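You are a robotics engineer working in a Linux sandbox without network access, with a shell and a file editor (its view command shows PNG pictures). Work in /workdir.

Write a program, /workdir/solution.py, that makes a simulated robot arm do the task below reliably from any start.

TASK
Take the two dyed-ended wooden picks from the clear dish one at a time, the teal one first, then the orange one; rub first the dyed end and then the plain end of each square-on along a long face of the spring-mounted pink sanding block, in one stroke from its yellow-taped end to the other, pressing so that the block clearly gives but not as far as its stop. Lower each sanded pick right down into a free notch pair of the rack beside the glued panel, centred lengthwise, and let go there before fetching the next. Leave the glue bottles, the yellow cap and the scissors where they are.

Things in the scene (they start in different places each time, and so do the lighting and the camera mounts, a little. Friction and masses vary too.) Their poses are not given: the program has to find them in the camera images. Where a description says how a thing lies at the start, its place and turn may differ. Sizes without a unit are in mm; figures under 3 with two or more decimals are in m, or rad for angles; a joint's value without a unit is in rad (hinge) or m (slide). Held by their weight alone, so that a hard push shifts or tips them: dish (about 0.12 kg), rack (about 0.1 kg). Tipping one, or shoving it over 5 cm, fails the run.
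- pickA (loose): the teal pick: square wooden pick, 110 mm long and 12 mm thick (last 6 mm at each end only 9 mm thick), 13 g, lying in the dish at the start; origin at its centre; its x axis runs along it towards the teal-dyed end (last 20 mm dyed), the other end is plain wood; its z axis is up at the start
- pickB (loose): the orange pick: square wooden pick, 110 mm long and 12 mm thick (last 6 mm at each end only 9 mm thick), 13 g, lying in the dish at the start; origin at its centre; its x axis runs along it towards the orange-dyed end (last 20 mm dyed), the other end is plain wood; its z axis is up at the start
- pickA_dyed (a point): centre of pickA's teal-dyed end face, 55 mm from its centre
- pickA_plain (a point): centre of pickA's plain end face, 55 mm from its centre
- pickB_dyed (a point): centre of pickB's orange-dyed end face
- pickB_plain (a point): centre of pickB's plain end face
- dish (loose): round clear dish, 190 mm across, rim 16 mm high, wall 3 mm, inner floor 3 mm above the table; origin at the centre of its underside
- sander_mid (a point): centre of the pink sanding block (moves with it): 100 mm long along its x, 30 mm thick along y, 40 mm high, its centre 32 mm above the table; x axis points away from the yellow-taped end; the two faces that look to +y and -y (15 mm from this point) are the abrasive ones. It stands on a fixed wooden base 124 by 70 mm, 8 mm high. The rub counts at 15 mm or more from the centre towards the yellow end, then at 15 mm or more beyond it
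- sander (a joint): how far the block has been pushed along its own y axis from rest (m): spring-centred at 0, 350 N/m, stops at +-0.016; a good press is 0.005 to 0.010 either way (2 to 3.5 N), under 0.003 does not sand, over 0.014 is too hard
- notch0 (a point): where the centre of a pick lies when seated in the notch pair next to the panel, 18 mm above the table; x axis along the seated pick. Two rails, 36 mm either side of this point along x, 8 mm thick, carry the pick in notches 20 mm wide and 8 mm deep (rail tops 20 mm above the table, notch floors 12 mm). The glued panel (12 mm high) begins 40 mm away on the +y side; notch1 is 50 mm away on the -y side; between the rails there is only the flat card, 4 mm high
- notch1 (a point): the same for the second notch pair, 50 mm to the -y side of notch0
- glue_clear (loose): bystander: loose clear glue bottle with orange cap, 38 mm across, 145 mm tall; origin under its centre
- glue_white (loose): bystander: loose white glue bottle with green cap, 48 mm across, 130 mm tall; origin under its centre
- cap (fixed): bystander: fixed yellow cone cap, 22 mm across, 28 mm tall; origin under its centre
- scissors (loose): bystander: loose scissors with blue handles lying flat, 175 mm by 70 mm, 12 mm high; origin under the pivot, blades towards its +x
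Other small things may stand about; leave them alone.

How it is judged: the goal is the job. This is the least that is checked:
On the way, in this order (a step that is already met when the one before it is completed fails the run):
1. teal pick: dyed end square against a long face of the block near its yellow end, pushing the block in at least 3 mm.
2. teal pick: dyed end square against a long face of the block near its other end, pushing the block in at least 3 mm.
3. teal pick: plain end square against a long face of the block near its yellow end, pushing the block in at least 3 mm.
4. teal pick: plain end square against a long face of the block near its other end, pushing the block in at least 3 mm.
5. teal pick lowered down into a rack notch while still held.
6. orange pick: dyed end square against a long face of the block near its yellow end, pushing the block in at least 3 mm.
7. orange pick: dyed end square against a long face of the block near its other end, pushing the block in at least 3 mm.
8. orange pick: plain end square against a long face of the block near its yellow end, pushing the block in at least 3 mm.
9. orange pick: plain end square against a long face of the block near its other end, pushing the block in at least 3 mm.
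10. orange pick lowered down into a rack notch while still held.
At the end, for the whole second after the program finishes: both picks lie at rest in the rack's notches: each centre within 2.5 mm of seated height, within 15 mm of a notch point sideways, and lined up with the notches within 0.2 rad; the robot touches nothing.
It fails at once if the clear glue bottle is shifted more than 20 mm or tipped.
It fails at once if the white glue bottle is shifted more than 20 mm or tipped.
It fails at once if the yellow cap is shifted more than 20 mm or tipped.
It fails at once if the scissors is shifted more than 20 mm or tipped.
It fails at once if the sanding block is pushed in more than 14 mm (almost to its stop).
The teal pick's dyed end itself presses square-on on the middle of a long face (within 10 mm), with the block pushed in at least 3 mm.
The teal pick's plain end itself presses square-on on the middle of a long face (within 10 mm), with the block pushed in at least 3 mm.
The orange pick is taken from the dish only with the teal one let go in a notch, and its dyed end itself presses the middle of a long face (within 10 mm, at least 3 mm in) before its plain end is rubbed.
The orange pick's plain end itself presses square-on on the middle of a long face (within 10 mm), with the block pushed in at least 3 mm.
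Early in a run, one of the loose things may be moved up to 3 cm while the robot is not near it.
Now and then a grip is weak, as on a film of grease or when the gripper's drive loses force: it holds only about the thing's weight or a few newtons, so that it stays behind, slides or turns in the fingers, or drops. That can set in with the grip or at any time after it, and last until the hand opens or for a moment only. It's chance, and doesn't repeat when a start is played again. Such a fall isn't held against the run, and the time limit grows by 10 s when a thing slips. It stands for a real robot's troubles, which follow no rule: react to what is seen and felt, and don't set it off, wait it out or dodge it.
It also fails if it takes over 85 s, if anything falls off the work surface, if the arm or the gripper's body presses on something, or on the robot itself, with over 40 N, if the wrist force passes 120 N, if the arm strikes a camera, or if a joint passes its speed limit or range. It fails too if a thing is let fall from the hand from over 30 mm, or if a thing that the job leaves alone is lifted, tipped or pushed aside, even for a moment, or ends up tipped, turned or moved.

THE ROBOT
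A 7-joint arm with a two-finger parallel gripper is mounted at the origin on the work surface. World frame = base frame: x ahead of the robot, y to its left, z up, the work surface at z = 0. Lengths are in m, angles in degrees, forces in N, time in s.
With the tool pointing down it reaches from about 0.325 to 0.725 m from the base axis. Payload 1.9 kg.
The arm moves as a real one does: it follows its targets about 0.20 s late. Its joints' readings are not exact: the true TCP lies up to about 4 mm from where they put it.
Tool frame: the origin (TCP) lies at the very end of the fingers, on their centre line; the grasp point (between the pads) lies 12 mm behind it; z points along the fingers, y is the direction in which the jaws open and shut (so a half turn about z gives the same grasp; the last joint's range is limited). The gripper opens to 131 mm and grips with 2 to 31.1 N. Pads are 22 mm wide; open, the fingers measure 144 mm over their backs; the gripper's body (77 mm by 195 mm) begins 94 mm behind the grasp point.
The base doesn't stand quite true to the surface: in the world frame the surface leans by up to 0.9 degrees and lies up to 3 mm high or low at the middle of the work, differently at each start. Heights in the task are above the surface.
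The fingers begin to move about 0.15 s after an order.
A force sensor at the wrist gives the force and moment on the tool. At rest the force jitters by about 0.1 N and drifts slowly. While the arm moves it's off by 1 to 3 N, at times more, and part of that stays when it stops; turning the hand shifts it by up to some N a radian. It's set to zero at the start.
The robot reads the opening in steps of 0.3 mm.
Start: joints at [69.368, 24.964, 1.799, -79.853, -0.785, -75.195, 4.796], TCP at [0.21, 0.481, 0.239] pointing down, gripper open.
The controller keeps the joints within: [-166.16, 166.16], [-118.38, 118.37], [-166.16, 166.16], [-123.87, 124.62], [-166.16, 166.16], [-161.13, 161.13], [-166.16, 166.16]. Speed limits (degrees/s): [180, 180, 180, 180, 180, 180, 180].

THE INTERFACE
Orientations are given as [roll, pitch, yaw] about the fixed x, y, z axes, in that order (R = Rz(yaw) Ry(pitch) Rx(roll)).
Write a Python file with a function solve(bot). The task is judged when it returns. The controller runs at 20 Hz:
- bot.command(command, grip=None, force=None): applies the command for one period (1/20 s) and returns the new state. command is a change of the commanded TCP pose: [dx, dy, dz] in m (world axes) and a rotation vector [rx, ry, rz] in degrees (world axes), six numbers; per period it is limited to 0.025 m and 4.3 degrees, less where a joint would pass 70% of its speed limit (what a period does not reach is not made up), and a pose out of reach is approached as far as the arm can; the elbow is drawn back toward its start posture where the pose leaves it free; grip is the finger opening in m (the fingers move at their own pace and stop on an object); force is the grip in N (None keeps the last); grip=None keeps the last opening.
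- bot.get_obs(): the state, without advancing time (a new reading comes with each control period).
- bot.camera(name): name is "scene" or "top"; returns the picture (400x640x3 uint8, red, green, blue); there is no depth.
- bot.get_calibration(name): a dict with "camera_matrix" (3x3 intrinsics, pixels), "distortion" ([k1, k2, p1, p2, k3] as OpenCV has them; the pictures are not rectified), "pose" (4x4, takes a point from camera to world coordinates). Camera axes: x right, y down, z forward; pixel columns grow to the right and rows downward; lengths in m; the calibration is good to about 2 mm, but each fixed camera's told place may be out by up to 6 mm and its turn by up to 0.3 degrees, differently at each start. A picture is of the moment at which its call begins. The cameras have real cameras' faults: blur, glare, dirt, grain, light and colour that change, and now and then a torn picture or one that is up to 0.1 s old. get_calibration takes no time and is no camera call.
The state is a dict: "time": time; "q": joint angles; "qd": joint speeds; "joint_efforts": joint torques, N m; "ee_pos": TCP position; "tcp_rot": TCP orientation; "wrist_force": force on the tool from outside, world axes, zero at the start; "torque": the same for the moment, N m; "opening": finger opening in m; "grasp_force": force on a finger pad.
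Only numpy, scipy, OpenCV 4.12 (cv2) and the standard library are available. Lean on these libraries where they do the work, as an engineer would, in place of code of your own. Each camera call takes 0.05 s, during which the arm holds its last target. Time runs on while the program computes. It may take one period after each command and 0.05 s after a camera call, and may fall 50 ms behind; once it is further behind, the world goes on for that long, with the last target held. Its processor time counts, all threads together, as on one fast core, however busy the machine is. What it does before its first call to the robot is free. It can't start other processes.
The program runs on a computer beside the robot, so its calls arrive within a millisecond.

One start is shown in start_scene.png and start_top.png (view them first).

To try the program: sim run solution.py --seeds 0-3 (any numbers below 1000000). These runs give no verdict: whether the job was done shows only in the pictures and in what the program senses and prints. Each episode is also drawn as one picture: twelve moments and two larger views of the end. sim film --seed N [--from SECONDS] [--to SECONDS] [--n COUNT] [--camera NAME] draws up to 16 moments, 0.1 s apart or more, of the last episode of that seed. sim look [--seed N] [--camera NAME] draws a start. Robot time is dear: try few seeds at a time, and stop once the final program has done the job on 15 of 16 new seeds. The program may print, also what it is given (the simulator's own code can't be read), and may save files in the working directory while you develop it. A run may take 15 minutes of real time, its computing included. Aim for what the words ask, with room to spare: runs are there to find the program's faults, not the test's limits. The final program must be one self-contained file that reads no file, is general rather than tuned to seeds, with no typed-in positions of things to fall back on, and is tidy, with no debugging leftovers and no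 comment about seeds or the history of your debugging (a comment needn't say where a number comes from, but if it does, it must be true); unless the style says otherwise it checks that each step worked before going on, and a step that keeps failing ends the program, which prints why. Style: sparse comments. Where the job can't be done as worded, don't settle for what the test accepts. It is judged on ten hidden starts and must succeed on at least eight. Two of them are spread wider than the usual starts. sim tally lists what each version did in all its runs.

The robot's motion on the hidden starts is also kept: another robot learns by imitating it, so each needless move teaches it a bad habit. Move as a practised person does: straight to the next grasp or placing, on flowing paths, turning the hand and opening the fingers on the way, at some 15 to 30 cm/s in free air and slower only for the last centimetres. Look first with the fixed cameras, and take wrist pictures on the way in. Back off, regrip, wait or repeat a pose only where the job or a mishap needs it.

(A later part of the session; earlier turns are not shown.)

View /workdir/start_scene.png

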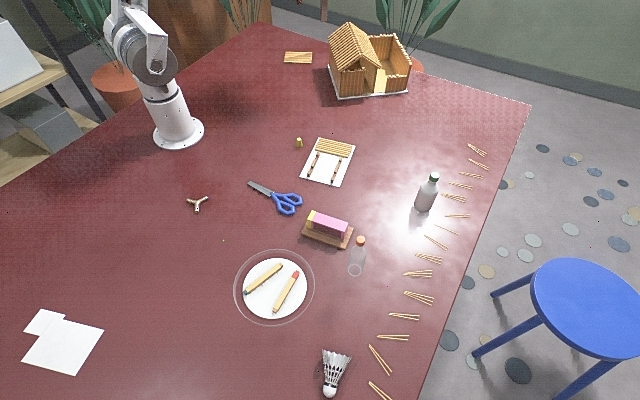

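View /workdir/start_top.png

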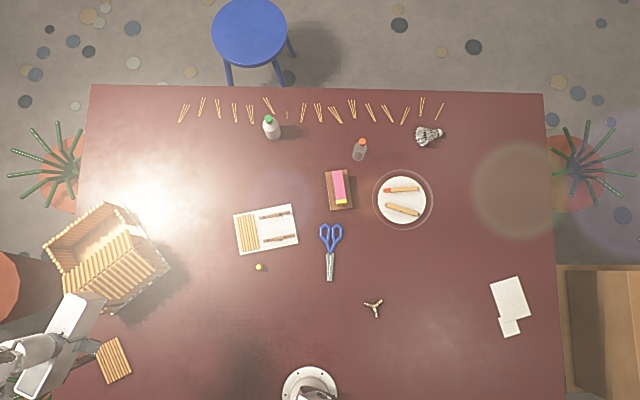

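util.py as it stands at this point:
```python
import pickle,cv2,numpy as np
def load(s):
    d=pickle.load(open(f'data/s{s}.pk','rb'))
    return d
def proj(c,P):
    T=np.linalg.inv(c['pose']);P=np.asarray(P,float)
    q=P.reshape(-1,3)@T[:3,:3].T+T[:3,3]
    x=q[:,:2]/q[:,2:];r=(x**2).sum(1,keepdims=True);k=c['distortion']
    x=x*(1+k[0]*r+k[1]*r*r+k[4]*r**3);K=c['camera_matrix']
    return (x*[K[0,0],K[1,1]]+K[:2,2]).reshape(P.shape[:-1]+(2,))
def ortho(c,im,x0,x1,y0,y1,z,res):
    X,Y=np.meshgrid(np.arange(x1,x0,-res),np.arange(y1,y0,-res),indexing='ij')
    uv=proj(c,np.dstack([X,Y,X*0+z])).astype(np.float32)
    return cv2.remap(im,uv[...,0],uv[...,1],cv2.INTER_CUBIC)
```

```bash
cd /workdir; cat > exp1.py <<'E'
import numpy as np, cv2, pickle
from scipy.spatial.transform import Rotation as Ro
def solve(bot):
    o=bot.get_obs(); log=[]; pics=[]
    S=dict(p=o['ee_pos'].copy(),R=Ro.from_euler('xyz',o['tcp_rot'],degrees=True),o=o,tag='')
    def cmd(p,R,**k):
        o=bot.command(np.r_[p-S['p'],(R*S['R'].inv()).as_rotvec(degrees=True)],**k)
        S.update(p=np.array(p),R=R,o=o); log.append(dict(o,cmd=np.array(p),tag=S['tag'])); return o
    def go(p,yaw,T,lin=False,stop=None,**k):
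        p0,R0=S['p'],S['R'];rv=(Ro.from_euler('xyz',[180,0,yaw],degrees=True)*R0.inv()).as_rotvec();n=int(T*20)
        for i in range(1,n+1):
            s=i/n
            if not lin: s=s*s*(3-2*s)
            o=cmd(p0+(np.array(p)-p0)*s,Ro.from_rotvec(rv*s)*R0,**k)
            if stop and stop(o): return
    def wait(T,**k):
        for i in range(int(T*20)): cmd(S['p'],S['R'],**k)
    def snap(): 
        for n in('scene','top'): pics.append((n,bot.get_obs(),bot.camera(n)))
    snap()
    S['tag']='fly';go([.40,.2,.24],0,1.8,grip=.045);go([.532,.042,.10],-84,2);wait(.5);snap()
    go([.532,.042,.025],-84,.8);wait(.5);snap()
    S['tag']='touch';f0=S['o']['wrist_force'][2]
    go([.532,.042,-.01],-84,2.3,lin=True,stop=lambda o:o['wrist_force'][2]-f0>4)
    z=S['o']['ee_pos'][2];print('touch',z)
    cmd(np.array([.532,.042,z+.002]),S['R']);wait(.6);snap()
    S['tag']='close';wait(1,grip=0,force=20);snap()
    S['tag']='lift';go([.532,.042,.08],-84,.8);wait(.4);snap()
    a=np.radians(25);u=np.array([np.cos(a),np.sin(a),0]);v=np.array([-u[1],u[0],0]);c=np.array([.446,.2885,z+.028])
    S['tag']='fly2';go(c-.03*u-.09*v+[0,0,.04],-65,1.3);go(c-.03*u-.09*v,-65,.6);wait(.6);snap()
    S['tag']='press';go(c-.03*u-.064*v,-65,1.3,lin=True);wait(.8);snap()
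    S['tag']='rub';go(c+.03*u-.064*v,-65,1.2);wait(.6);snap()
    S['tag']='off';go(c+.03*u-.09*v,-65,.6);wait(.6);snap()
    S['tag']='fly3';go([.45,0,.1],0,1.6);wait(.5);snap();go([.42,-.25,.06],-33,1.5);wait(.5);snap()
    pickle.dump((log,pics,{n:bot.get_calibration(n) for n in('scene','top')}),open('exp1.pk','wb'))
E
sim run exp1.py --seeds 13; python3 -c "import matplotlib; print(matplotlib.__version__)"; ls pics
cat > a1.py <<'E'
from util import *
np.set_printoptions(precision=2,suppress=True,linewidth=200)
log,pics,cal=pickle.load(open('exp1.pk','rb'))
for i,l in enumerate(log):
  if l['tag'] in('touch','close','press','rub','off') or i%3==0: print('%.2f'%l['time'],l['tag'],(l['cmd']*1e3).round(1),((l['ee_pos']-l['cmd'])*1e3).round(1),l['wrist_force'],(l['torque']*100).round(1),'%.1f %.1f'%(l['opening']*1e3,l['grasp_force']))
t=[]
for n,o,im in pics[2:]:
    u=proj(cal[n],o['ee_pos']+[0,0,.03])
    t.append(cv2.resize(cv2.getRectSubPix(im,(120,120),tuple(u)),None,fx=3.2,fy=3.2,interpolation=cv2.INTER_CUBIC))
t=t[::2]+t[1::2];t=t[:10]+t[11:21]
cv2.imwrite('o.png',np.vstack([np.hstack(t[i:i+5]) for i in range(0,20,5)])[...,::-1])
E
python3 a1.py
```

View /workdir/o.png

```text
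seed 13: ran (24.4 s)
  peaks (forces smoothed over 0.04 s; joint_speed as a share of its limit): {'wrist_N': 6.07, 'joint_speed': 0.43}
  printed:
    touch 0.0036462846634749465
seed 13 drawn, picture: /workdir/pics/film_50_13.png
1 run
film_50_13.png
0.15 fly [208.4 478.6 236.3] [-0.4  0.6 -0. ] [ 0.08  0.1  -0.05] [-0.   0.4  0.3] 131.3 0.0
0.30 fly [214.5 469.6 236.4] [-6.   9.2  0.3] [-0.16  0.4  -0.11] [2.5 2.  0.2] 126.7 0.0
0.45 fly [226.9 451.7 236.6] [-11.9  20.4   1.2] [ 0.37  0.36 -0.01] [ 1.6  0.2 -0.1] 97.3 0.0
0.60 fly [244.2 426.6 237. ] [-17.5  29.8   1.7] [-0.13 -0.14  0.03] [1.5 2.3 1.2] 65.2 0.0
0.75 fly [265.  396.3 237.4] [-21.7  37.1   2. ] [ 0.89 -0.26 -0.49] [ 1.  -0.1 -0.5] 46.0 0.0
0.90 fly [288.  362.8 237.8] [-24.6  41.9   2.1] [-0.07 -0.63 -0.91] [ 0.8  0.5 -0.1] 45.1 0.0
1.05 fly [312.  328.  238.3] [-26.   44.3   2.3] [0.23 0.03 0.69] [ 0.1  1.  -0.4] 45.1 0.0
1.20 fly [335.5 293.8 238.7] [-25.9  44.3   2.4] [0.26 0.06 0.13] [-1.   0.7 -0.8] 45.1 0.0
1.35 fly [357.2 262.3 239.2] [-24.3  41.8   2.5] [-0.72  0.95 -0.32] [-0.7 -1.1 -0.9] 45.1 0.0
1.50 fly [375.8 235.2 239.5] [-21.2  36.8   2.7] [1.41 0.37 0.25] [-2.  -0.6 -1.6] 45.1 0.0
1.65 fly [389.9 214.7 239.8] [-16.7  28.9   2.8] [ 0.12  0.03 -0.21] [-3.3 -1.5 -0.9] 45.1 0.0
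1.80 fly [398.3 202.5 240. ] [-10.1  19.    2.9] [-0.13  0.07  0.14] [-2.9 -0.9 -2. ] 45.1 0.0
1.95 fly [400.2 199.7 239.7] [-2.6  8.3  2.9] [ 0.21 -0.69  0.07] [-2.5 -1.9 -2.5] 45.1 0.0
2.10 fly [403.7 195.6 236.1] [-2.5  7.2  6. ] [0.3  0.37 0.38] [-1.8  1.  -1. ] 45.1 0.0
2.25 fly [410.7 187.2 228.6] [-5.2 11.8 10.7] [ 0.91 -0.26  0.15] [ 0.1  1.1 -0.3] 45.1 0.0
2.40 fly [420.6 175.3 218.1] [-9.  16.3 14.1] [-0.74  0.49  0.15] [ 0.7  0.8 -1.5] 45.1 0.0
2.55 fly [432.8 160.8 205.2] [-11.9  19.9  17.3] [-0.37  0.97  0.42] [-0.6  0.7 -1.1] 45.1 0.0
2.70 fly [446.5 144.4 190.7] [-14.1  22.7  19.5] [ 1.45  0.48 -0.22] [-0.8 -1.4 -2.7] 45.1 0.0
2.85 fly [461.1 126.9 175.2] [-16.2  24.2  20.3] [0.59 0.24 0.02] [-1.5 -0.2 -1.1] 45.1 0.0
3.00 fly [475.9 109.2 159.5] [-16.7  24.9  20.7] [-0.76  0.52  0.42] [-1.4 -1.5 -2.3] 45.1 0.0
3.15 fly [490.2  92.  144.3] [-16.4  24.7  20.2] [-1.48  1.2   1.4 ] [-1.  -0.6 -1.8] 45.1 0.0
3.30 fly [503.5  76.1 130.2] [-15.4  23.3  18.7] [-0.19 -0.85 -0.02] [-1.7  0.1 -2.3] 45.1 0.0
3.45 fly [515.   62.4 118.1] [-13.5  20.9  16.3] [0.83 0.49 0.18] [-2.  -0.4 -1.3] 45.1 0.0
3.60 fly [524.   51.6 108.5] [-10.8  17.4  13. ] [ 0.98  1.08 -0.17] [-1.3 -0.7 -3.2] 45.1 0.0
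3.75 fly [529.9  44.5 102.2] [-7.3 12.   9.1] [-0.22  1.32  0.6 ] [-2.1 -0.3 -1.9] 45.1 0.0
3.90 fly [532.  42. 100.] [-3.   6.9  4. ] [ 0.96 -0.09  0.06] [-2.4 -1.6 -0.9] 45.1 0.0
4.05 fly [532.  42. 100.] [0.3 3.1 1.4] [ 0.44 -0.12 -0.12] [-1.1 -0.4 -1.8] 45.1 0.0
4.20 fly [532.  42. 100.] [2.2 2.6 1.6] [ 0.53  0.53 -0.24] [-1.8 -0.3 -1.5] 45.1 0.0
4.35 fly [532.  42. 100.] [2.3 2.2 2.1] [0.81 0.04 0.13] [-2.   0.4 -2.8] 45.1 0.0
4.60 fly [532.   42.   96.8] [2.3 1.9 5.5] [0.79 0.25 0.17] [-1.2  0.6 -1.1] 45.1 0.0
4.75 fly [532.   42.   82.6] [ 2.7  2.  16.8] [0.28 0.16 0.07] [-1.4  0.9 -2.2] 45.1 0.0
4.90 fly [532.   42.   62.5] [ 2.8  2.  25.3] [ 0.94 -0.15 -0.23] [-1.2  0.7 -1.6] 45.1 0.0
5.05 fly [532.   42.   42.4] [ 2.4  1.9 26.5] [ 0.77 -0.35  0.31] [-1.7  0.2 -2.3] 45.1 0.0
5.20 fly [532.   42.   28.2] [ 2.1  1.8 21. ] [1.13 0.76 0.11] [-1.3 -0.  -0.9] 45.1 0.0
5.35 fly [532.  42.  25.] [1.8 1.8 9.4] [ 0.81 -0.3   0.06] [-2.6  0.2 -2.7] 45.1 0.0
5.50 fly [532.  42.  25.] [2.2 1.8 4. ] [0.72 0.22 0.18] [-1.8 -0.1 -2.9] 45.1 0.0
5.65 fly [532.  42.  25.] [2.1 1.8 2.2] [ 0.51  0.32 -0.2 ] [-1.7  0.1 -1.9] 45.1 0.0
5.80 fly [532.  42.  25.] [2.2 1.8 2.2] [0.83 0.28 0.26] [-0.7 -0.2 -2.5] 45.1 0.0
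5.95 touch [532.   42.   24.2] [2.3 1.8 3. ] [0.63 0.33 0.27] [-1.2 -0.1 -2.1] 45.1 0.0
6.00 touch [532.   42.   23.5] [2.3 1.8 3.8] [0.91 0.41 0.11] [-1.5  0.6 -1.9] 45.1 0.0
6.05 touch [532.   42.   22.7] [2.4 1.8 4.3] [0.91 0.27 0.48] [-1.2 -1.2 -3.6] 45.1 0.0
6.10 touch [532.  42.  22.] [2.4 1.9 4.7] [0.8  0.45 0.22] [-1.1  0.5 -1.1] 45.1 0.0
6.15 touch [532.   42.   21.2] [2.3 1.9 4.9] [0.88 0.45 0.14] [-1.8  0.2 -1.8] 45.1 0.0
6.20 touch [532.   42.   20.4] [2.3 1.9 5.1] [0.6  0.55 0.37] [-0.9  0.7 -1.1] 45.1 0.0
6.25 touch [532.   42.   19.7] [2.5 1.9 5.5] [0.71 0.32 0.48] [-0.9  0.5 -2.6] 45.1 0.0
6.30 touch [532.   42.   18.9] [2.5 1.9 5.6] [0.78 0.51 0.25] [-1.4  0.8 -2.8] 45.1 0.0
6.35 touch [532.   42.   18.2] [2.6 1.9 5.7] [0.85 0.08 0.18] [-1.9  0.3 -3. ] 45.1 0.0
6.40 touch [532.   42.   17.4] [2.5 1.9 5.7] [1.15 0.2  0.56] [-0.6 -0.1 -1.8] 45.1 0.0
6.45 touch [532.   42.   16.6] [2.4 1.9 5.5] [1.05 0.06 0.28] [-0.8 -0.5 -2.8] 45.1 0.0
6.50 touch [532.   42.   15.9] [2.4 1.9 5.4] [ 0.85  0.26 -0.06] [-1.8  0.5 -2. ] 45.1 0.0
6.55 touch [532.   42.   15.1] [2.3 1.9 5.3] [1.26 0.09 0.01] [-1.8  0.2 -2.3] 45.1 0.0
6.60 touch [532.   42.   14.3] [2.3 1.8 5.3] [ 0.66  0.19 -0.03] [-1.6 -0.3 -2.1] 45.1 0.0
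6.65 touch [532.   42.   13.6] [2.3 1.8 5.2] [ 0.77  0.12 -0.11] [-1.9  0.4 -2. ] 45.1 0.0
6.70 touch [532.   42.   12.8] [2.3 1.8 5.2] [ 0.7   0.14 -0.13] [-0.7 -0.4 -2.3] 45.1 0.0
6.75 touch [532.   42.   12.1] [2.3 1.8 5.2] [0.61 0.04 0.18] [-2.4  0.7 -1.1] 45.1 0.0
6.80 touch [532.   42.   11.3] [2.3 1.9 5.1] [ 0.79  0.12 -0.02] [-1.7 -0.1 -1.9] 45.1 0.0
6.85 touch [532.   42.   10.5] [2.2 1.8 5.1] [ 0.6  -0.06  0.08] [-1.6  0.3 -1.6] 45.1 0.0
6.90 touch [532.   42.    9.8] [2.2 1.8 5.1] [0.38 0.08 0.09] [-1.2 -0.3 -2.3] 45.1 0.0
6.95 touch [532.  42.   9.] [2.2 1.8 5.1] [ 0.44  0.47 -0.06] [-1.2  0.7 -2.7] 45.1 0.0
7.00 touch [532.   42.    8.3] [2.2 1.8 5.1] [ 1.01 -0.07  0.1 ] [-0.9 -0.1 -1.7] 45.1 0.0
7.05 touch [532.   42.    7.5] [2.2 1.8 5.1] [ 1.06 -0.51  0.24] [-0.3  1.3 -2.3] 45.1 0.0
7.10 touch [532.   42.    6.7] [2.2 1.8 5.1] [ 0.92  0.15 -0.31] [-2.1  0.5 -2.7] 45.1 0.0
7.15 touch [532.  42.   6.] [2.2 1.8 5.1] [0.97 0.44 0.19] [-1.4 -0.1 -3. ] 45.1 0.0
7.20 touch [532.   42.    5.2] [2.2 1.8 5.1] [0.79 0.14 0.23] [-1.6  0.1 -2.2] 45.1 0.0
7.25 touch [532.   42.    4.5] [2.2 1.9 5.1] [0.37 0.27 0.43] [-1.7  1.3 -2. ] 45.1 0.0
7.30 touch [532.   42.    3.7] [2.2 1.8 5.1] [0.76 0.37 0.33] [-0.9  0.5 -2.9] 45.1 0.0
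7.35 touch [532.   42.    2.9] [2.2 1.8 5.1] [ 0.71 -0.05  0.23] [-0.7 -0.7 -1.9] 45.1 0.0
7.40 touch [532.   42.    2.2] [2.2 1.8 5.1] [0.76 0.16 0.48] [-1.9  1.2 -2.3] 45.1 0.0
7.45 touch [532.   42.    1.4] [2.3 1.8 5.1] [0.64 0.16 0.36] [-0.8 -0.1 -2. ] 45.1 0.0
7.50 touch [532.   42.    0.7] [2.3 1.9 5.1] [0.89 0.25 0.51] [-0.6 -0.  -2.3] 45.1 0.0
7.55 touch [532.   42.   -0.1] [2.2 1.9 5.1] [0.86 0.06 0.53] [-1.5  1.1 -3.1] 45.1 0.0
7.60 touch [532.   42.   -0.9] [2.2 1.9 5.1] [ 0.67 -0.1   0.46] [-0.9 -0.3 -2.5] 45.1 0.0
7.65 touch [532.   42.   -1.6] [2.3 1.8 5.3] [0.43 0.55 4.42] [ 7.2 21.5 -4.1] 45.1 2.3
7.70 touch [532.   42.    5.6] [ 2.3  1.8 -2. ] [-0.13  0.52  5.  ] [ 9.8 37.7 -4. ] 45.1 2.4
7.75 touch [532.   42.    5.6] [ 2.3  1.8 -2.1] [-0.55  0.64  6.99] [10.7 50.9 -4.9] 45.1 3.3
7.80 touch [532.   42.    5.6] [ 2.3  1.8 -1.9] [0.39 0.39 1.68] [ 1.6 13.9 -1.8] 45.1 0.7
7.85 touch [532.   42.    5.6] [ 2.1  1.9 -1.5] [ 0.72  0.36 -0.02] [-1.8 -0.5 -2.6] 45.1 0.0
7.90 touch [532.   42.    5.6] [ 1.9  1.8 -0.5] [0.76 0.25 0.09] [-1.8  1.6 -1.3] 45.1 0.0
7.95 touch [532.   42.    5.6] [2.3 1.8 0.5] [1.04 0.08 0.12] [-1.  -0.7 -2.5] 45.1 0.0
8.00 touch [532.   42.    5.6] [2.3 1.8 1.1] [ 0.81 -0.01  0.1 ] [-2.8  0.2 -1.6] 45.1 0.0
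8.05 touch [532.   42.    5.6] [2.2 1.8 1.4] [0.61 0.03 0.29] [-1.8  0.4 -2.3] 45.1 0.0
8.10 touch [532.   42.    5.6] [2.2 1.8 1.6] [ 0.51 -0.05  0.18] [-2.   0.2 -1.5] 45.1 0.0
8.15 touch [532.   42.    5.6] [2.2 1.8 1.8] [0.68 0.36 0.22] [-1.3  1.3 -2.1] 45.1 0.0
8.20 touch [532.   42.    5.6] [2.2 1.8 1.9] [ 0.58 -0.07  0.02] [-1.7  0.4 -2.2] 45.1 0.0
8.25 touch [532.   42.    5.6] [2.2 1.8 2. ] [ 0.62  0.04 -0.12] [-2.1  0.1 -1.8] 45.1 0.0
8.30 touch [532.   42.    5.6] [2.2 1.8 2.1] [0.66 0.56 0.09] [-1.6 -0.  -2.2] 45.1 0.0
8.45 close [532.   42.    5.6] [2.2 1.8 2.2] [0.82 0.17 0.14] [-1.2 -0.9 -2.8] 45.1 0.0
8.50 close [532.   42.    5.6] [2.2 1.8 2.2] [ 0.77  0.2  -0.12] [-1.8  1.4 -2.3] 45.1 0.0
8.55 close [532.   42.    5.6] [2.1 1.9 2.2] [0.9  0.29 0.07] [-1.6  0.6 -2.4] 45.1 0.0
8.60 close [532.   42.    5.6] [2.1 1.9 2.2] [0.82 0.2  0.07] [-1.6  0.2 -2. ] 40.5 0.0
8.65 close [532.   42.    5.6] [2.1 1.8 2.2] [1.04 0.33 0.17] [-3.   4.2 -3.5] 31.8 0.2
8.70 close [532.   42.    5.6] [2.  1.9 2.2] [ 0.82 -0.09  0.13] [-1.9  0.6 -3.3] 21.6 0.0
8.75 close [532.   42.    5.6] [2.  1.8 2.2] [ 0.7  -0.02  0.92] [-0.1 -3.4 -2.6] 11.7 18.2
8.80 close [532.   42.    5.6] [2.  1.8 2.2] [ 0.71  0.11 -0.18] [-1.2 -0.3 -2.7] 11.7 20.0
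8.85 close [532.   42.    5.6] [2.1 1.8 2.2] [1.07 0.15 0.01] [-1.4  0.1 -3.2] 11.7 20.0
8.90 close [532.   42.    5.6] [2.1 1.9 2.2] [0.87 0.06 0.06] [-1.5  0.9 -2.5] 11.7 20.0
8.95 close [532.   42.    5.6] [2.1 1.9 2.2] [ 0.62  0.16 -0.04] [-0.9  0.6 -2.9] 11.7 20.0
9.00 close [532.   42.    5.6] [2.1 1.8 2.2] [0.84 0.18 0.02] [-1.5  1.  -2.2] 11.7 20.0
9.05 close [532.   42.    5.6] [2.1 1.8 2.2] [ 1.02  0.37 -0.17] [-1.2  0.9 -3. ] 11.7 20.0
9.10 close [532.   42.    5.6] [2.2 1.9 2.3] [ 0.96  0.01 -0.26] [-2.   0.4 -3.6] 11.7 20.0
9.15 close [532.   42.    5.6] [2.2 1.9 2.2] [ 0.92  0.12 -0.16] [-1.2  0.8 -3. ] 11.7 20.0
9.20 close [532.   42.    5.6] [2.2 1.9 2.2] [ 0.73  0.16 -0.2 ] [-1.5  0.7 -3. ] 11.7 20.0
9.25 close [532.   42.    5.6] [2.2 1.9 2.2] [ 0.79  0.24 -0.1 ] [-1.4 -0.2 -2. ] 11.7 20.0
9.30 close [532.   42.    5.6] [2.2 1.9 2.3] [ 0.95  0.12 -0.37] [-1.7  0.4 -2.8] 11.7 20.0
9.35 close [532.   42.    5.6] [2.2 1.9 2.3] [ 0.96  0.12 -0.01] [-1.6  1.  -2.1] 11.7 20.0
9.40 close [532.   42.    5.6] [2.2 1.9 2.2] [ 0.7   0.29 -0.09] [-2.2 -0.5 -3. ] 11.7 20.0
9.55 lift [532.   42.    6.5] [2.2 1.9 1.4] [ 0.95  0.36 -0.31] [-2.2 -0.3 -3.1] 11.7 20.0
9.70 lift [532.   42.   17.3] [ 2.   1.9 -8.3] [ 1.25 -0.   -0.19] [-1.3 -0.7 -2. ] 11.7 20.0
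9.85 lift [532.   42.   35.9] [  1.3   1.7 -18.3] [ 0.66  0.56 -0.26] [-0.9 -0.6 -2.7] 11.7 20.0
10.00 lift [532.   42.   56.5] [  2.2   1.8 -21.8] [ 0.42  0.47 -0.2 ] [-1.2  0.8 -2.2] 11.7 20.0
10.15 lift [532.   42.   73.1] [  2.6   1.9 -18.8] [ 1.52  0.13 -0.41] [-2.2  0.4 -2.2] 11.7 20.0
10.30 lift [532.  42.  80.] [ 2.8  1.9 -8.9] [0.28 0.06 0.37] [-1.4  0.3 -2.1] 11.7 20.0
10.45 lift [532.  42.  80.] [ 2.6  1.9 -0.4] [0.8  0.21 0.24] [-1.7 -0.1 -2.7] 11.7 20.0
10.60 lift [532.  42.  80.] [2.  1.9 1.3] [ 0.92 -0.22 -0.06] [-1.6  0.3 -2.3] 11.7 20.0
10.85 fly2 [531.7  42.7  80. ] [2.5 1.2 2.1] [ 1.04  0.43 -0.27] [-1.5  0.2 -2.8] 11.7 20.0
11.00 fly2 [527.2  51.7  79.5] [ 6.9 -7.4  2.9] [ 1.01  0.12 -0.27] [-3.  -1.5 -2.3] 11.7 20.0
11.15 fly2 [518.6  69.2  78.5] [ 11.5 -17.5   3.3] [ 1.29 -0.11 -0.57] [-4.2 -0.7 -2.3] 11.7 20.0
11.30 fly2 [507.2  92.2  77.2] [ 15.3 -24.4   3.8] [1.27 0.61 0.9 ] [-3.  -1.  -2.6] 11.7 20.0
11.45 fly2 [494.4 118.1  75.8] [ 17.6 -28.3   4.2] [1.53 0.5  0.15] [-2.4 -0.2 -1.8] 11.7 20.0
11.60 fly2 [481.6 144.   74.4] [ 18.2 -29.2   4.3] [ 0.61  0.21 -0.2 ] [-2.9  0.1 -2.9] 11.7 20.0
11.75 fly2 [470.3 167.1  73.1] [ 17.  -26.6   4.3] [ 0.52  0.79 -0.43] [-0.5  0.4 -2.6] 11.7 20.0
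11.90 fly2 [461.6 184.6  72.2] [ 14.  -20.6   4. ] [ 1.06  0.37 -0.49] [-0.7  0.7 -1.7] 11.7 20.0
12.05 fly2 [457.2 193.6  71.7] [  9.4 -11.7   3.3] [ 0.5  -0.5  -0.37] [ 0.4  1.  -2.5] 11.7 20.0
12.20 fly2 [456.8 194.3  68.7] [ 4.3 -1.9  5.5] [0.73 0.8  0.09] [ 0.6  0.3 -2.2] 11.7 20.0
12.35 fly2 [456.8 194.3  56.6] [ 3.6  1.4 15.4] [0.8  0.72 0.1 ] [ 0.7  0.  -1.7] 11.7 20.0
12.50 fly2 [456.8 194.3  42. ] [ 2.8  1.5 19.2] [1.45 0.2  0.34] [-1.5 -0.1 -3. ] 11.7 20.0
12.65 fly2 [456.8 194.3  32.4] [ 2.2  1.6 15. ] [1.14 0.24 0.09] [-1.6  0.9 -2.3] 11.7 20.0
12.80 fly2 [456.8 194.3  31.6] [1.8 1.6 5.8] [ 0.86  0.64 -0.24] [-1.5  0.9 -1.6] 11.7 20.0
12.95 fly2 [456.8 194.3  31.6] [2.3 1.9 3.2] [0.67 0.38 0.25] [-0.2 -0.3 -1.7] 11.7 20.0
13.10 fly2 [456.8 194.3  31.6] [2.3 1.9 2.6] [0.78 0.12 0.15] [-0.5  0.3 -2. ] 11.7 20.0
13.25 fly2 [456.8 194.3  31.6] [2.  1.7 2.3] [0.38 0.07 0.18] [-0.9  0.7 -2.1] 11.7 20.0
13.45 press [456.4 195.2  31.6] [2.4 0.8 2.2] [0.73 0.01 0.01] [-1.1  0.3 -1.3] 11.7 20.0
13.50 press [456.  196.1  31.6] [ 2.9 -0.   2.2] [0.74 0.11 0.07] [-1.6 -0.2 -2.2] 11.7 20.0
13.55 press [455.6 197.   31.6] [ 3.2 -0.7  2.2] [ 0.78 -0.17  0.06] [-3.   0.  -1.9] 11.7 20.0
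13.60 press [455.2 197.9  31.6] [ 3.5 -1.2  2.2] [ 0.51  0.01 -0.24] [-1.6 -0.4 -1.8] 11.7 20.0
13.65 press [454.7 198.8  31.6] [ 3.6 -1.2  2.2] [ 0.88  0.13 -0.3 ] [-1.4  0.5 -2.6] 11.7 20.0
13.70 press [454.3 199.7  31.6] [ 3.6 -1.3  2.2] [0.87 0.32 0.26] [-1.5 -0.1 -2.4] 11.7 20.0
13.75 press [453.9 200.6  31.6] [ 3.7 -1.3  2.2] [ 1.01  0.41 -0.02] [-2.3  0.3 -1.9] 11.7 20.0
13.80 press [453.5 201.5  31.6] [ 3.7 -1.3  2.2] [ 0.74  0.09 -0.01] [-1.6  0.5 -2.6] 11.7 20.0
13.85 press [453.  202.4  31.6] [ 3.8 -1.4  2.2] [ 1.36  0.24 -0.11] [-1.4  0.4 -1.3] 11.7 20.0
13.90 press [452.6 203.3  31.6] [ 3.8 -1.3  2.2] [ 0.94  0.22 -0.15] [-1.3  0.2 -1.8] 11.7 20.0
13.95 press [452.2 204.2  31.6] [ 3.8 -1.4  2.2] [ 0.52  0.03 -0.38] [-1.9  0.4 -2.1] 11.7 20.0
14.00 press [451.8 205.1  31.6] [ 3.9 -1.4  2.3] [0.89 0.2  0.02] [-1.7  0.4 -3.2] 11.7 20.0
14.05 press [451.4 206.   31.6] [ 3.9 -1.4  2.3] [0.7  0.26 0.26] [-1.5 -0.1 -2.6] 11.7 20.0
14.10 press [450.9 206.9  31.6] [ 3.9 -1.4  2.2] [ 0.53  0.   -0.21] [-1.3 -0.1 -3. ] 11.7 20.0
14.15 press [450.5 207.8  31.6] [ 3.9 -1.4  2.2] [ 0.85  0.24 -0.4 ] [-1.9 -0.5 -2.7] 11.7 20.0
14.20 press [450.1 208.8  31.6] [ 3.9 -1.4  2.3] [ 0.8   0.41 -0.48] [-2.3  0.8 -2.7] 11.7 20.0
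14.25 press [449.7 209.7  31.6] [ 3.9 -1.4  2.2] [ 1.04  0.08 -0.53] [-1.2 -0.6 -2.6] 11.7 20.0
14.30 press [449.2 210.6  31.6] [ 3.9 -1.4  2.3] [ 0.63  0.01 -0.45] [-2.6 -0.7 -2.2] 11.7 20.0
14.35 press [448.8 211.5  31.6] [ 3.9 -1.4  2.3] [ 1.01  0.25 -0.38] [-1.8 -0.3 -1.9] 11.7 20.0
14.40 press [448.4 212.4  31.6] [ 3.9 -1.5  2.3] [0.96 0.32 0.  ] [-1.3  0.4 -3. ] 11.7 20.0
14.45 press [448.  213.3  31.6] [ 3.8 -1.4  2.2] [ 1.1   0.15 -0.31] [-1.9 -0.3 -2.4] 11.7 20.0
14.50 press [447.5 214.2  31.6] [ 3.8 -1.5  2.2] [ 0.92  0.51 -0.18] [-2.7 -0.9 -3.6] 11.7 20.0
14.55 press [447.1 215.1  31.6] [ 3.8 -1.5  2.2] [ 1.31  0.36 -0.63] [-1.9  0.6 -2.6] 11.7 20.0
14.60 press [446.7 216.   31.6] [ 3.8 -1.5  2.2] [ 1.41 -0.07 -0.72] [-2.6 -1.3 -3.2] 11.7 20.0
14.65 press [446.3 216.9  31.6] [ 3.9 -1.6  2.3] [ 1.12 -0.12 -0.38] [-7.9 -2.6 -2.1] 11.7 20.0
14.70 press [445.9 217.8  31.6] [ 3.9 -1.9  2.3] [ 1.11 -0.55 -0.46] [-13.6  -4.4  -1.3] 11.7 20.0
14.75 press [445.9 217.8  31.6] [ 3.6 -1.3  2.3] [ 0.88 -0.65 -0.08] [-18.1  -5.5  -0.8] 11.7 20.0
14.80 press [445.9 217.8  31.6] [ 3.2 -0.5  2.3] [ 1.11 -0.98 -0.21] [-23.7  -6.5  -1.7] 11.7 20.0
14.85 press [445.9 217.8  31.6] [2.9 0.1 2.3] [ 1.02 -1.06 -0.03] [-27.1  -8.5  -1.3] 11.7 20.0
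14.90 press [445.9 217.8  31.6] [2.7 0.5 2.3] [ 0.91 -1.1  -0.05] [-31.1  -8.6  -0.5] 11.7 20.0
14.95 press [445.9 217.8  31.6] [2.6 0.6 2.3] [ 1.03 -1.11  0.13] [-32.3  -9.5  -0. ] 11.7 20.0
15.00 press [445.9 217.8  31.6] [2.5 0.8 2.3] [ 1.31 -1.11  0.  ] [-34.3  -9.1   0.3] 11.7 20.0
15.05 press [445.9 217.8  31.6] [2.5 1.  2.3] [ 1.21 -1.51  0.13] [-35.1 -10.3  -0.8] 11.7 20.0
15.10 press [445.9 217.8  31.6] [2.4 1.1 2.3] [ 0.93 -1.4   0.17] [-36.8 -10.2   0.3] 11.7 20.0
15.15 press [445.9 217.8  31.6] [2.4 1.2 2.3] [ 1.07 -1.43 -0.06] [-37.  -11.1  -1.2] 11.7 20.0
15.20 press [445.9 217.8  31.6] [2.3 1.3 2.2] [ 1.11 -1.41 -0.36] [-38.6 -11.5  -0.9] 11.7 20.0
15.25 press [445.9 217.8  31.6] [2.3 1.4 2.2] [ 1.23 -1.16 -0.02] [-39.5 -11.   -1.9] 11.7 20.0
15.30 press [445.9 217.8  31.6] [2.3 1.5 2.2] [ 1.39 -1.13  0.03] [-39.6 -11.5  -0.3] 11.7 20.0
15.35 press [445.9 217.8  31.6] [2.3 1.5 2.2] [ 1.19 -1.48  0.02] [-41.  -10.4   0.3] 11.7 20.0
15.40 press [445.9 217.8  31.6] [2.2 1.6 2.2] [ 1.28 -1.25 -0.17] [-41.  -11.6  -0.4] 11.7 20.0
15.45 press [445.9 217.8  31.6] [2.2 1.6 2.3] [ 1.09 -1.63 -0.06] [-41.  -11.1  -0.3] 11.7 20.0
15.50 press [445.9 217.8  31.6] [2.2 1.7 2.2] [ 1.36 -1.41 -0.09] [-42.7 -10.8   0.3] 11.7 20.0
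15.65 rub [446.1 217.9  31.6] [1.9 1.6 2.2] [ 0.99 -1.66 -0.35] [-42.4 -10.6  -0.2] 11.7 20.0
15.70 rub [446.9 218.3  31.6] [1.2 1.3 2.2] [ 1.3  -1.49 -0.16] [-44.1 -11.8   0.8] 11.7 20.0
15.75 rub [448.2 218.9  31.6] [0.  0.8 2.3] [ 1.44 -1.58 -0.38] [-43.1 -11.1  -1.1] 11.7 20.0
15.80 rub [449.9 219.7  31.6] [-1.3  0.1  2.3] [ 1.47 -1.64 -0.19] [-42.  -12.3  -1.5] 11.7 20.0
15.85 rub [452.  220.7  31.6] [-2.7 -0.4  2.3] [ 1.24 -1.66 -0.19] [-42.7 -11.7  -1. ] 11.7 20.0
15.90 rub [454.4 221.8  31.6] [-4.2 -1.   2.3] [ 1.31 -1.67 -0.09] [-44.  -11.1  -0.9] 11.7 20.0
15.95 rub [457.  223.   31.6] [-5.5 -1.5  2.3] [ 0.72 -1.53 -0.55] [-42.5 -11.9   0.6] 11.7 20.0
16.00 rub [460.  224.4  31.6] [-6.6 -2.   2.3] [ 0.96 -1.27 -0.25] [-42.4 -11.4   0.6] 11.7 20.0
16.05 rub [463.1 225.8  31.6] [-7.6 -2.5  2.3] [ 1.13 -1.37  0.23] [-40.7 -11.    0.2] 11.7 20.0
16.10 rub [466.3 227.4  31.6] [-8.4 -2.8  2.2] [ 1.49 -1.44  0.23] [-39.5 -11.2  -0.9] 11.7 20.0
16.15 rub [469.7 228.9  31.6] [-9.1 -3.1  2.2] [ 1.83 -1.73 -0.02] [-37.5 -10.5  -1. ] 11.7 20.0
16.20 rub [473.  230.5  31.6] [-9.6 -3.3  2.1] [ 1.01 -1.47 -0.72] [-36.7 -10.   -0.3] 11.7 20.0
16.25 rub [476.4 232.1  31.6] [-10.   -3.4   2.1] [ 0.61 -1.66 -0.49] [-34.3 -10.4   0.2] 11.7 20.0
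16.30 rub [479.8 233.6  31.6] [-10.1  -3.5   2.1] [ 0.94 -0.96 -0.56] [-32.1  -8.7  -0.5] 11.7 20.0
16.35 rub [483.  235.2  31.6] [-10.2  -3.5   2. ] [ 0.94 -1.08 -0.65] [-31.4  -8.2   0.3] 11.7 20.0
16.40 rub [486.1 236.6  31.6] [-10.   -3.4   2. ] [ 1.01 -0.76 -0.17] [-29.1  -7.9  -1. ] 11.7 20.0
16.45 rub [489.1 238.   31.6] [-9.6 -3.2  2. ] [ 1.17 -0.52 -0.15] [-27.   -7.7  -1.8] 11.7 20.0
16.50 rub [491.7 239.2  31.6] [-9.1 -2.9  2. ] [ 1.1  -0.45 -0.01] [-25.7  -7.3  -1.7] 11.7 20.0
16.55 rub [494.1 240.3  31.6] [-8.4 -2.6  1.9] [ 0.83 -0.74  0.09] [-24.1  -6.8  -1.1] 11.7 20.0
16.60 rub [496.2 241.3  31.6] [-7.5 -2.2  1.9] [ 0.83 -0.58 -0.29] [-22.1  -6.4  -1.3] 11.7 20.0
16.65 rub [497.9 242.1  31.6] [-6.5 -1.7  1.9] [ 1.13 -0.45  0.25] [-20.4  -6.1  -2.4] 11.7 20.0
16.70 rub [499.2 242.7  31.6] [-5.3 -1.1  1.9] [ 1.5  -0.6  -0.05] [-18.5  -6.6  -1.4] 11.7 20.0
16.75 rub [500.  243.   31.6] [-3.8 -0.5  2. ] [ 1.33 -0.8  -0.1 ] [-17.6  -5.   -0.6] 11.7 20.0
16.80 rub [500.2 243.2  31.6] [-2.2  0.2  2. ] [ 1.5  -0.05 -0.37] [-17.   -5.   -1.7] 11.7 20.0
16.85 rub [500.2 243.2  31.6] [-0.8  0.9  2. ] [ 0.92 -0.19 -0.06] [-15.6  -6.1  -1.8] 11.7 20.0
16.90 rub [500.2 243.2  31.6] [0.3 1.3 2. ] [ 1.42 -0.52  0.28] [-15.3  -5.5  -1.6] 11.7 20.0
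16.95 rub [500.2 243.2  31.6] [0.9 1.6 2. ] [ 1.46 -0.62 -0.04] [-14.4  -4.4  -1.9] 11.7 20.0
17.00 rub [500.2 243.2  31.6] [1.3 1.8 2.1] [ 0.97 -0.4  -0.1 ] [-13.5  -4.2  -1.8] 11.7 20.0
17.05 rub [500.2 243.2  31.6] [1.6 1.9 2.2] [ 1.28 -0.29 -0.23] [-13.8  -3.7  -1.8] 11.7 20.0
17.10 rub [500.2 243.2  31.6] [1.8 1.9 2.2] [ 0.77 -0.34 -0.46] [-14.   -3.2  -2. ] 11.7 20.0
17.15 rub [500.2 243.2  31.6] [1.9 2.  2.3] [ 0.85 -0.35 -0.42] [-13.5  -3.6  -1. ] 11.7 20.0
17.20 rub [500.2 243.2  31.6] [2.  2.  2.3] [ 0.86 -0.35 -0.02] [-13.2  -3.6  -1.7] 11.7 20.0
17.25 rub [500.2 243.2  31.6] [2.  2.  2.3] [ 0.82 -0.26 -0.01] [-13.8  -3.6  -2.1] 11.7 20.0
17.30 rub [500.2 243.2  31.6] [2.1 2.  2.3] [ 0.72 -0.12 -0.37] [-12.5  -3.2  -1.5] 11.7 20.0
17.35 rub [500.2 243.2  31.6] [2.1 2.  2.3] [ 1.2  -0.16 -0.27] [-12.6  -3.2  -1.6] 11.7 20.0
17.40 rub [500.2 243.2  31.6] [2.2 2.  2.3] [ 0.67 -0.12 -0.24] [-12.3  -3.1  -1.8] 11.7 20.0
17.55 off [500.5 242.7  31.6] [2.  2.4 2.3] [ 0.8  -0.17 -0.03] [-12.   -2.9  -1.9] 11.7 20.0
17.60 off [501.1 241.4  31.6] [1.4 3.7 2.3] [ 0.86 -0.21 -0.11] [-11.1  -2.1  -1.9] 11.7 20.0
17.65 off [502.  239.5  31.6] [0.5 5.6 2.3] [ 0.7  -0.02  0.12] [-9.8 -2.  -1.5] 11.7 20.0
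17.70 off [503.1 237.1  31.6] [-0.4  7.7  2.3] [ 0.83  0.18 -0.39] [-5.7 -1.4 -1.7] 11.7 20.0
17.75 off [504.4 234.3  31.6] [-1.3  9.7  2.2] [ 0.7  -0.03 -0.06] [ 0.3  0.8 -2. ] 11.7 20.0
17.80 off [505.7 231.4  31.6] [-2.  11.3  2.2] [ 0.64 -0.15 -0.37] [-0.3  0.3 -2.2] 11.7 20.0
17.85 off [507.1 228.5  31.6] [-2.3 12.1  2.2] [-0.38  0.16  0.23] [-0.4  0.5 -2.1] 11.7 20.0
17.90 off [508.4 225.7  31.6] [-2.4 12.2  2.3] [0.32 0.24 0.08] [-0.9  0.6 -2.4] 11.7 20.0
17.95 off [509.5 223.3  31.6] [-2.2 11.9  2.2] [-0.03  0.23 -0.24] [-1.6 -0.4 -2.3] 11.7 20.0
18.00 off [510.4 221.4  31.6] [-1.9 11.   2.2] [ 0.36  0.29 -0.17] [-2.4  0.5 -1.5] 11.7 20.0
18.05 off [511.  220.1  31.6] [-1.2  9.6  2.2] [ 0.8  -0.23  0.45] [-1.3  0.3 -2.7] 11.7 20.0
18.10 off [511.2 219.6  31.6] [-0.3  7.5  2.3] [ 1.25  0.2  -0.08] [-2.9 -1.2 -1.7] 11.7 20.0
18.15 off [511.2 219.6  31.6] [0.6 5.4 2.3] [0.96 0.07 0.02] [-3.5 -0.4 -2.2] 11.7 20.0
18.20 off [511.2 219.6  31.6] [1.3 3.8 2.3] [ 0.51 -0.23 -0.23] [-3.3 -0.4 -1.5] 11.7 20.0
18.25 off [511.2 219.6  31.6] [1.7 3.  2.3] [ 0.62 -0.02 -0.17] [-3.2 -0.1 -1.7] 11.7 20.0
18.30 off [511.2 219.6  31.6] [1.9 2.6 2.3] [ 0.8   0.24 -0.35] [-2.1 -0.6 -2.5] 11.7 20.0
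18.35 off [511.2 219.6  31.6] [2.  2.4 2.3] [ 0.71  0.78 -0.3 ] [-2.2 -0.3 -2.4] 11.7 20.0
18.40 off [511.2 219.6  31.6] [2.1 2.2 2.3] [ 0.37  0.64 -0.29] [-1.2  0.  -1.8] 11.7 20.0
18.45 off [511.2 219.6  31.6] [2.1 2.1 2.3] [ 0.67  0.41 -0.22] [-2.6 -0.1 -2.4] 11.7 20.0
18.50 off [511.2 219.6  31.6] [2.1 2.1 2.3] [ 0.78  0.36 -0.36] [-2.4 -0.8 -3.3] 11.7 20.0
18.55 off [511.2 219.6  31.6] [2.1 2.1 2.3] [ 0.82  0.37 -0.29] [-1.7 -0.3 -2.5] 11.7 20.0
18.60 off [511.2 219.6  31.6] [2.2 2.1 2.3] [ 0.67  0.11 -0.42] [-1.9  1.1 -1.6] 11.7 20.0
18.65 off [511.2 219.6  31.6] [2.2 2.1 2.3] [ 0.74  0.14 -0.09] [-1.2 -0.4 -2. ] 11.7 20.0
18.70 off [511.2 219.6  31.6] [2.2 2.  2.3] [ 0.88  0.31 -0.37] [-2.2 -0.7 -1.9] 11.7 20.0
18.90 fly3 [510.5 217.1  32.4] [2.9 4.4 1.5] [ 0.74  0.24 -0.04] [-2.1  0.2 -2.7] 11.7 20.0
19.05 fly3 [507.2 205.2  36.1] [ 4.9 14.1 -2.3] [ 0.94  0.25 -0.08] [ 0.7  0.4 -2.3] 11.7 20.0
19.20 fly3 [501.7 185.3  42.3] [ 8.1 23.7 -4.9] [1.39 0.93 0.25] [ 0.1 -1.  -2.6] 11.7 20.0
19.35 fly3 [494.5 159.6  50.3] [10.6 31.6 -7.1] [1.53 0.77 1.39] [-1.  -1.  -2.8] 11.7 20.0
19.50 fly3 [486.3 130.3  59.4] [12.4 36.6 -8.4] [ 0.58 -0.12 -0.55] [-0.7 -1.3 -3.1] 11.7 20.0
19.65 fly3 [477.7  99.5  69. ] [13.5 39.  -8.8] [ 0.23 -0.43  0.34] [-0.8 -0.5 -1.6] 11.7 20.0
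19.80 fly3 [469.4  69.5  78.4] [13.8 38.7 -8.4] [ 0.71 -0.09  0.07] [-1.3 -0.6 -2.4] 11.7 20.0
19.95 fly3 [461.8  42.3  86.8] [13.3 35.8 -7.3] [ 0.43  1.79 -0.56] [-1.8  0.4 -3. ] 11.7 20.0
20.10 fly3 [455.7  20.3  93.7] [11.9 30.2 -5.4] [-0.57 -0.36 -0.28] [-2.6 -0.4 -1.6] 11.7 20.0
20.25 fly3 [451.5   5.4  98.3] [ 9.5 21.5 -2.7] [0.23 0.6  0.07] [-3.4  0.8 -1.6] 11.7 20.0
20.40 fly3 [450.   0. 100.] [ 6.3 10.6  0.8] [ 0.58 -1.12  0.17] [-3.7  0.9 -1.4] 11.7 20.0
20.55 fly3 [450.   0. 100.] [4.1 3.5 3.2] [ 0.9  -0.06 -0.45] [-2.6 -0.4 -0.7] 11.7 20.0
20.70 fly3 [450.   0. 100.] [2.3 1.6 3.1] [ 0.41 -0.03 -0.21] [-2.   1.1 -1.3] 11.7 20.0
20.85 fly3 [450.   0. 100.] [2.3 1.8 2.8] [ 0.52  0.36 -0.17] [-0.1  0.1 -0.3] 11.7 20.0
21.10 fly3 [449.6  -3.2  99.5] [2.6 5.1 2.8] [ 0.53  0.31 -0.23] [-1.2 -0.7 -0. ] 11.7 20.0
21.25 fly3 [447.8 -18.5  97. ] [ 3.8 17.5  4.7] [ 1.2   0.96 -0.26] [ 1.5  0.6 -1.2] 11.7 20.0
21.40 fly3 [444.7 -43.9  93. ] [ 6.  30.1  6.9] [ 0.03 -0.13  0.32] [ 1.5 -0.3 -1.5] 11.7 20.0
21.55 fly3 [440.9 -76.2  87.8] [ 7.4 39.1  8.4] [ 0.6   0.98 -0.69] [ 1.2 -1.  -0.4] 11.7 20.0
21.70 fly3 [ 436.5 -112.5   82. ] [ 7.1 44.9  8.7] [ 1.12  0.28 -0.27] [-0.2  0.8 -1.3] 11.7 20.0
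21.85 fly3 [ 432.  -149.9   76. ] [ 7.6 47.4  9.1] [ 0.66  0.12 -0.7 ] [-0.  -1.8 -0.5] 11.7 20.0
22.00 fly3 [ 427.8 -185.2   70.4] [ 7.4 46.1  8.8] [1.34 0.21 0.47] [-0.7 -0.8 -1.5] 11.7 20.0
22.15 fly3 [ 424.1 -215.5   65.5] [ 6.5 41.   7.8] [ 1.08 -1.12 -0.68] [-2.5  0.1 -1.9] 11.7 20.0
22.30 fly3 [ 421.5 -237.9   61.9] [ 5.4 32.   6.2] [ 1.15 -0.55  0.04] [-3.4 -1.1 -2.8] 11.7 20.0
22.45 fly3 [ 420.1 -249.2   60.1] [ 3.5 19.4  4.1] [ 0.05  0.34 -0.11] [-2.9  0.5 -1.1] 11.7 20.0
22.60 fly3 [ 420. -250.   60.] [2.3 7.  2.5] [ 0.57 -0.14 -0.14] [-4.1 -0.7 -1.8] 11.7 20.0
22.75 fly3 [ 420. -250.   60.] [2.2 3.3 2.3] [ 0.83  0.67 -0.32] [-1.3 -0.9 -3.3] 11.7 20.0
22.90 fly3 [ 420. -250.   60.] [2.3 2.5 2.4] [ 0.81  0.6  -0.12] [-0.9 -0.1 -2.4] 11.7 20.0
Traceback (most recent call last):
  File "<string>", line 1, in <module>
    import matplotlib; print(matplotlib.__version__)
    ^^^^^^^^^^^^^^^^^
ModuleNotFoundError: No module named 'matplotlib'
```

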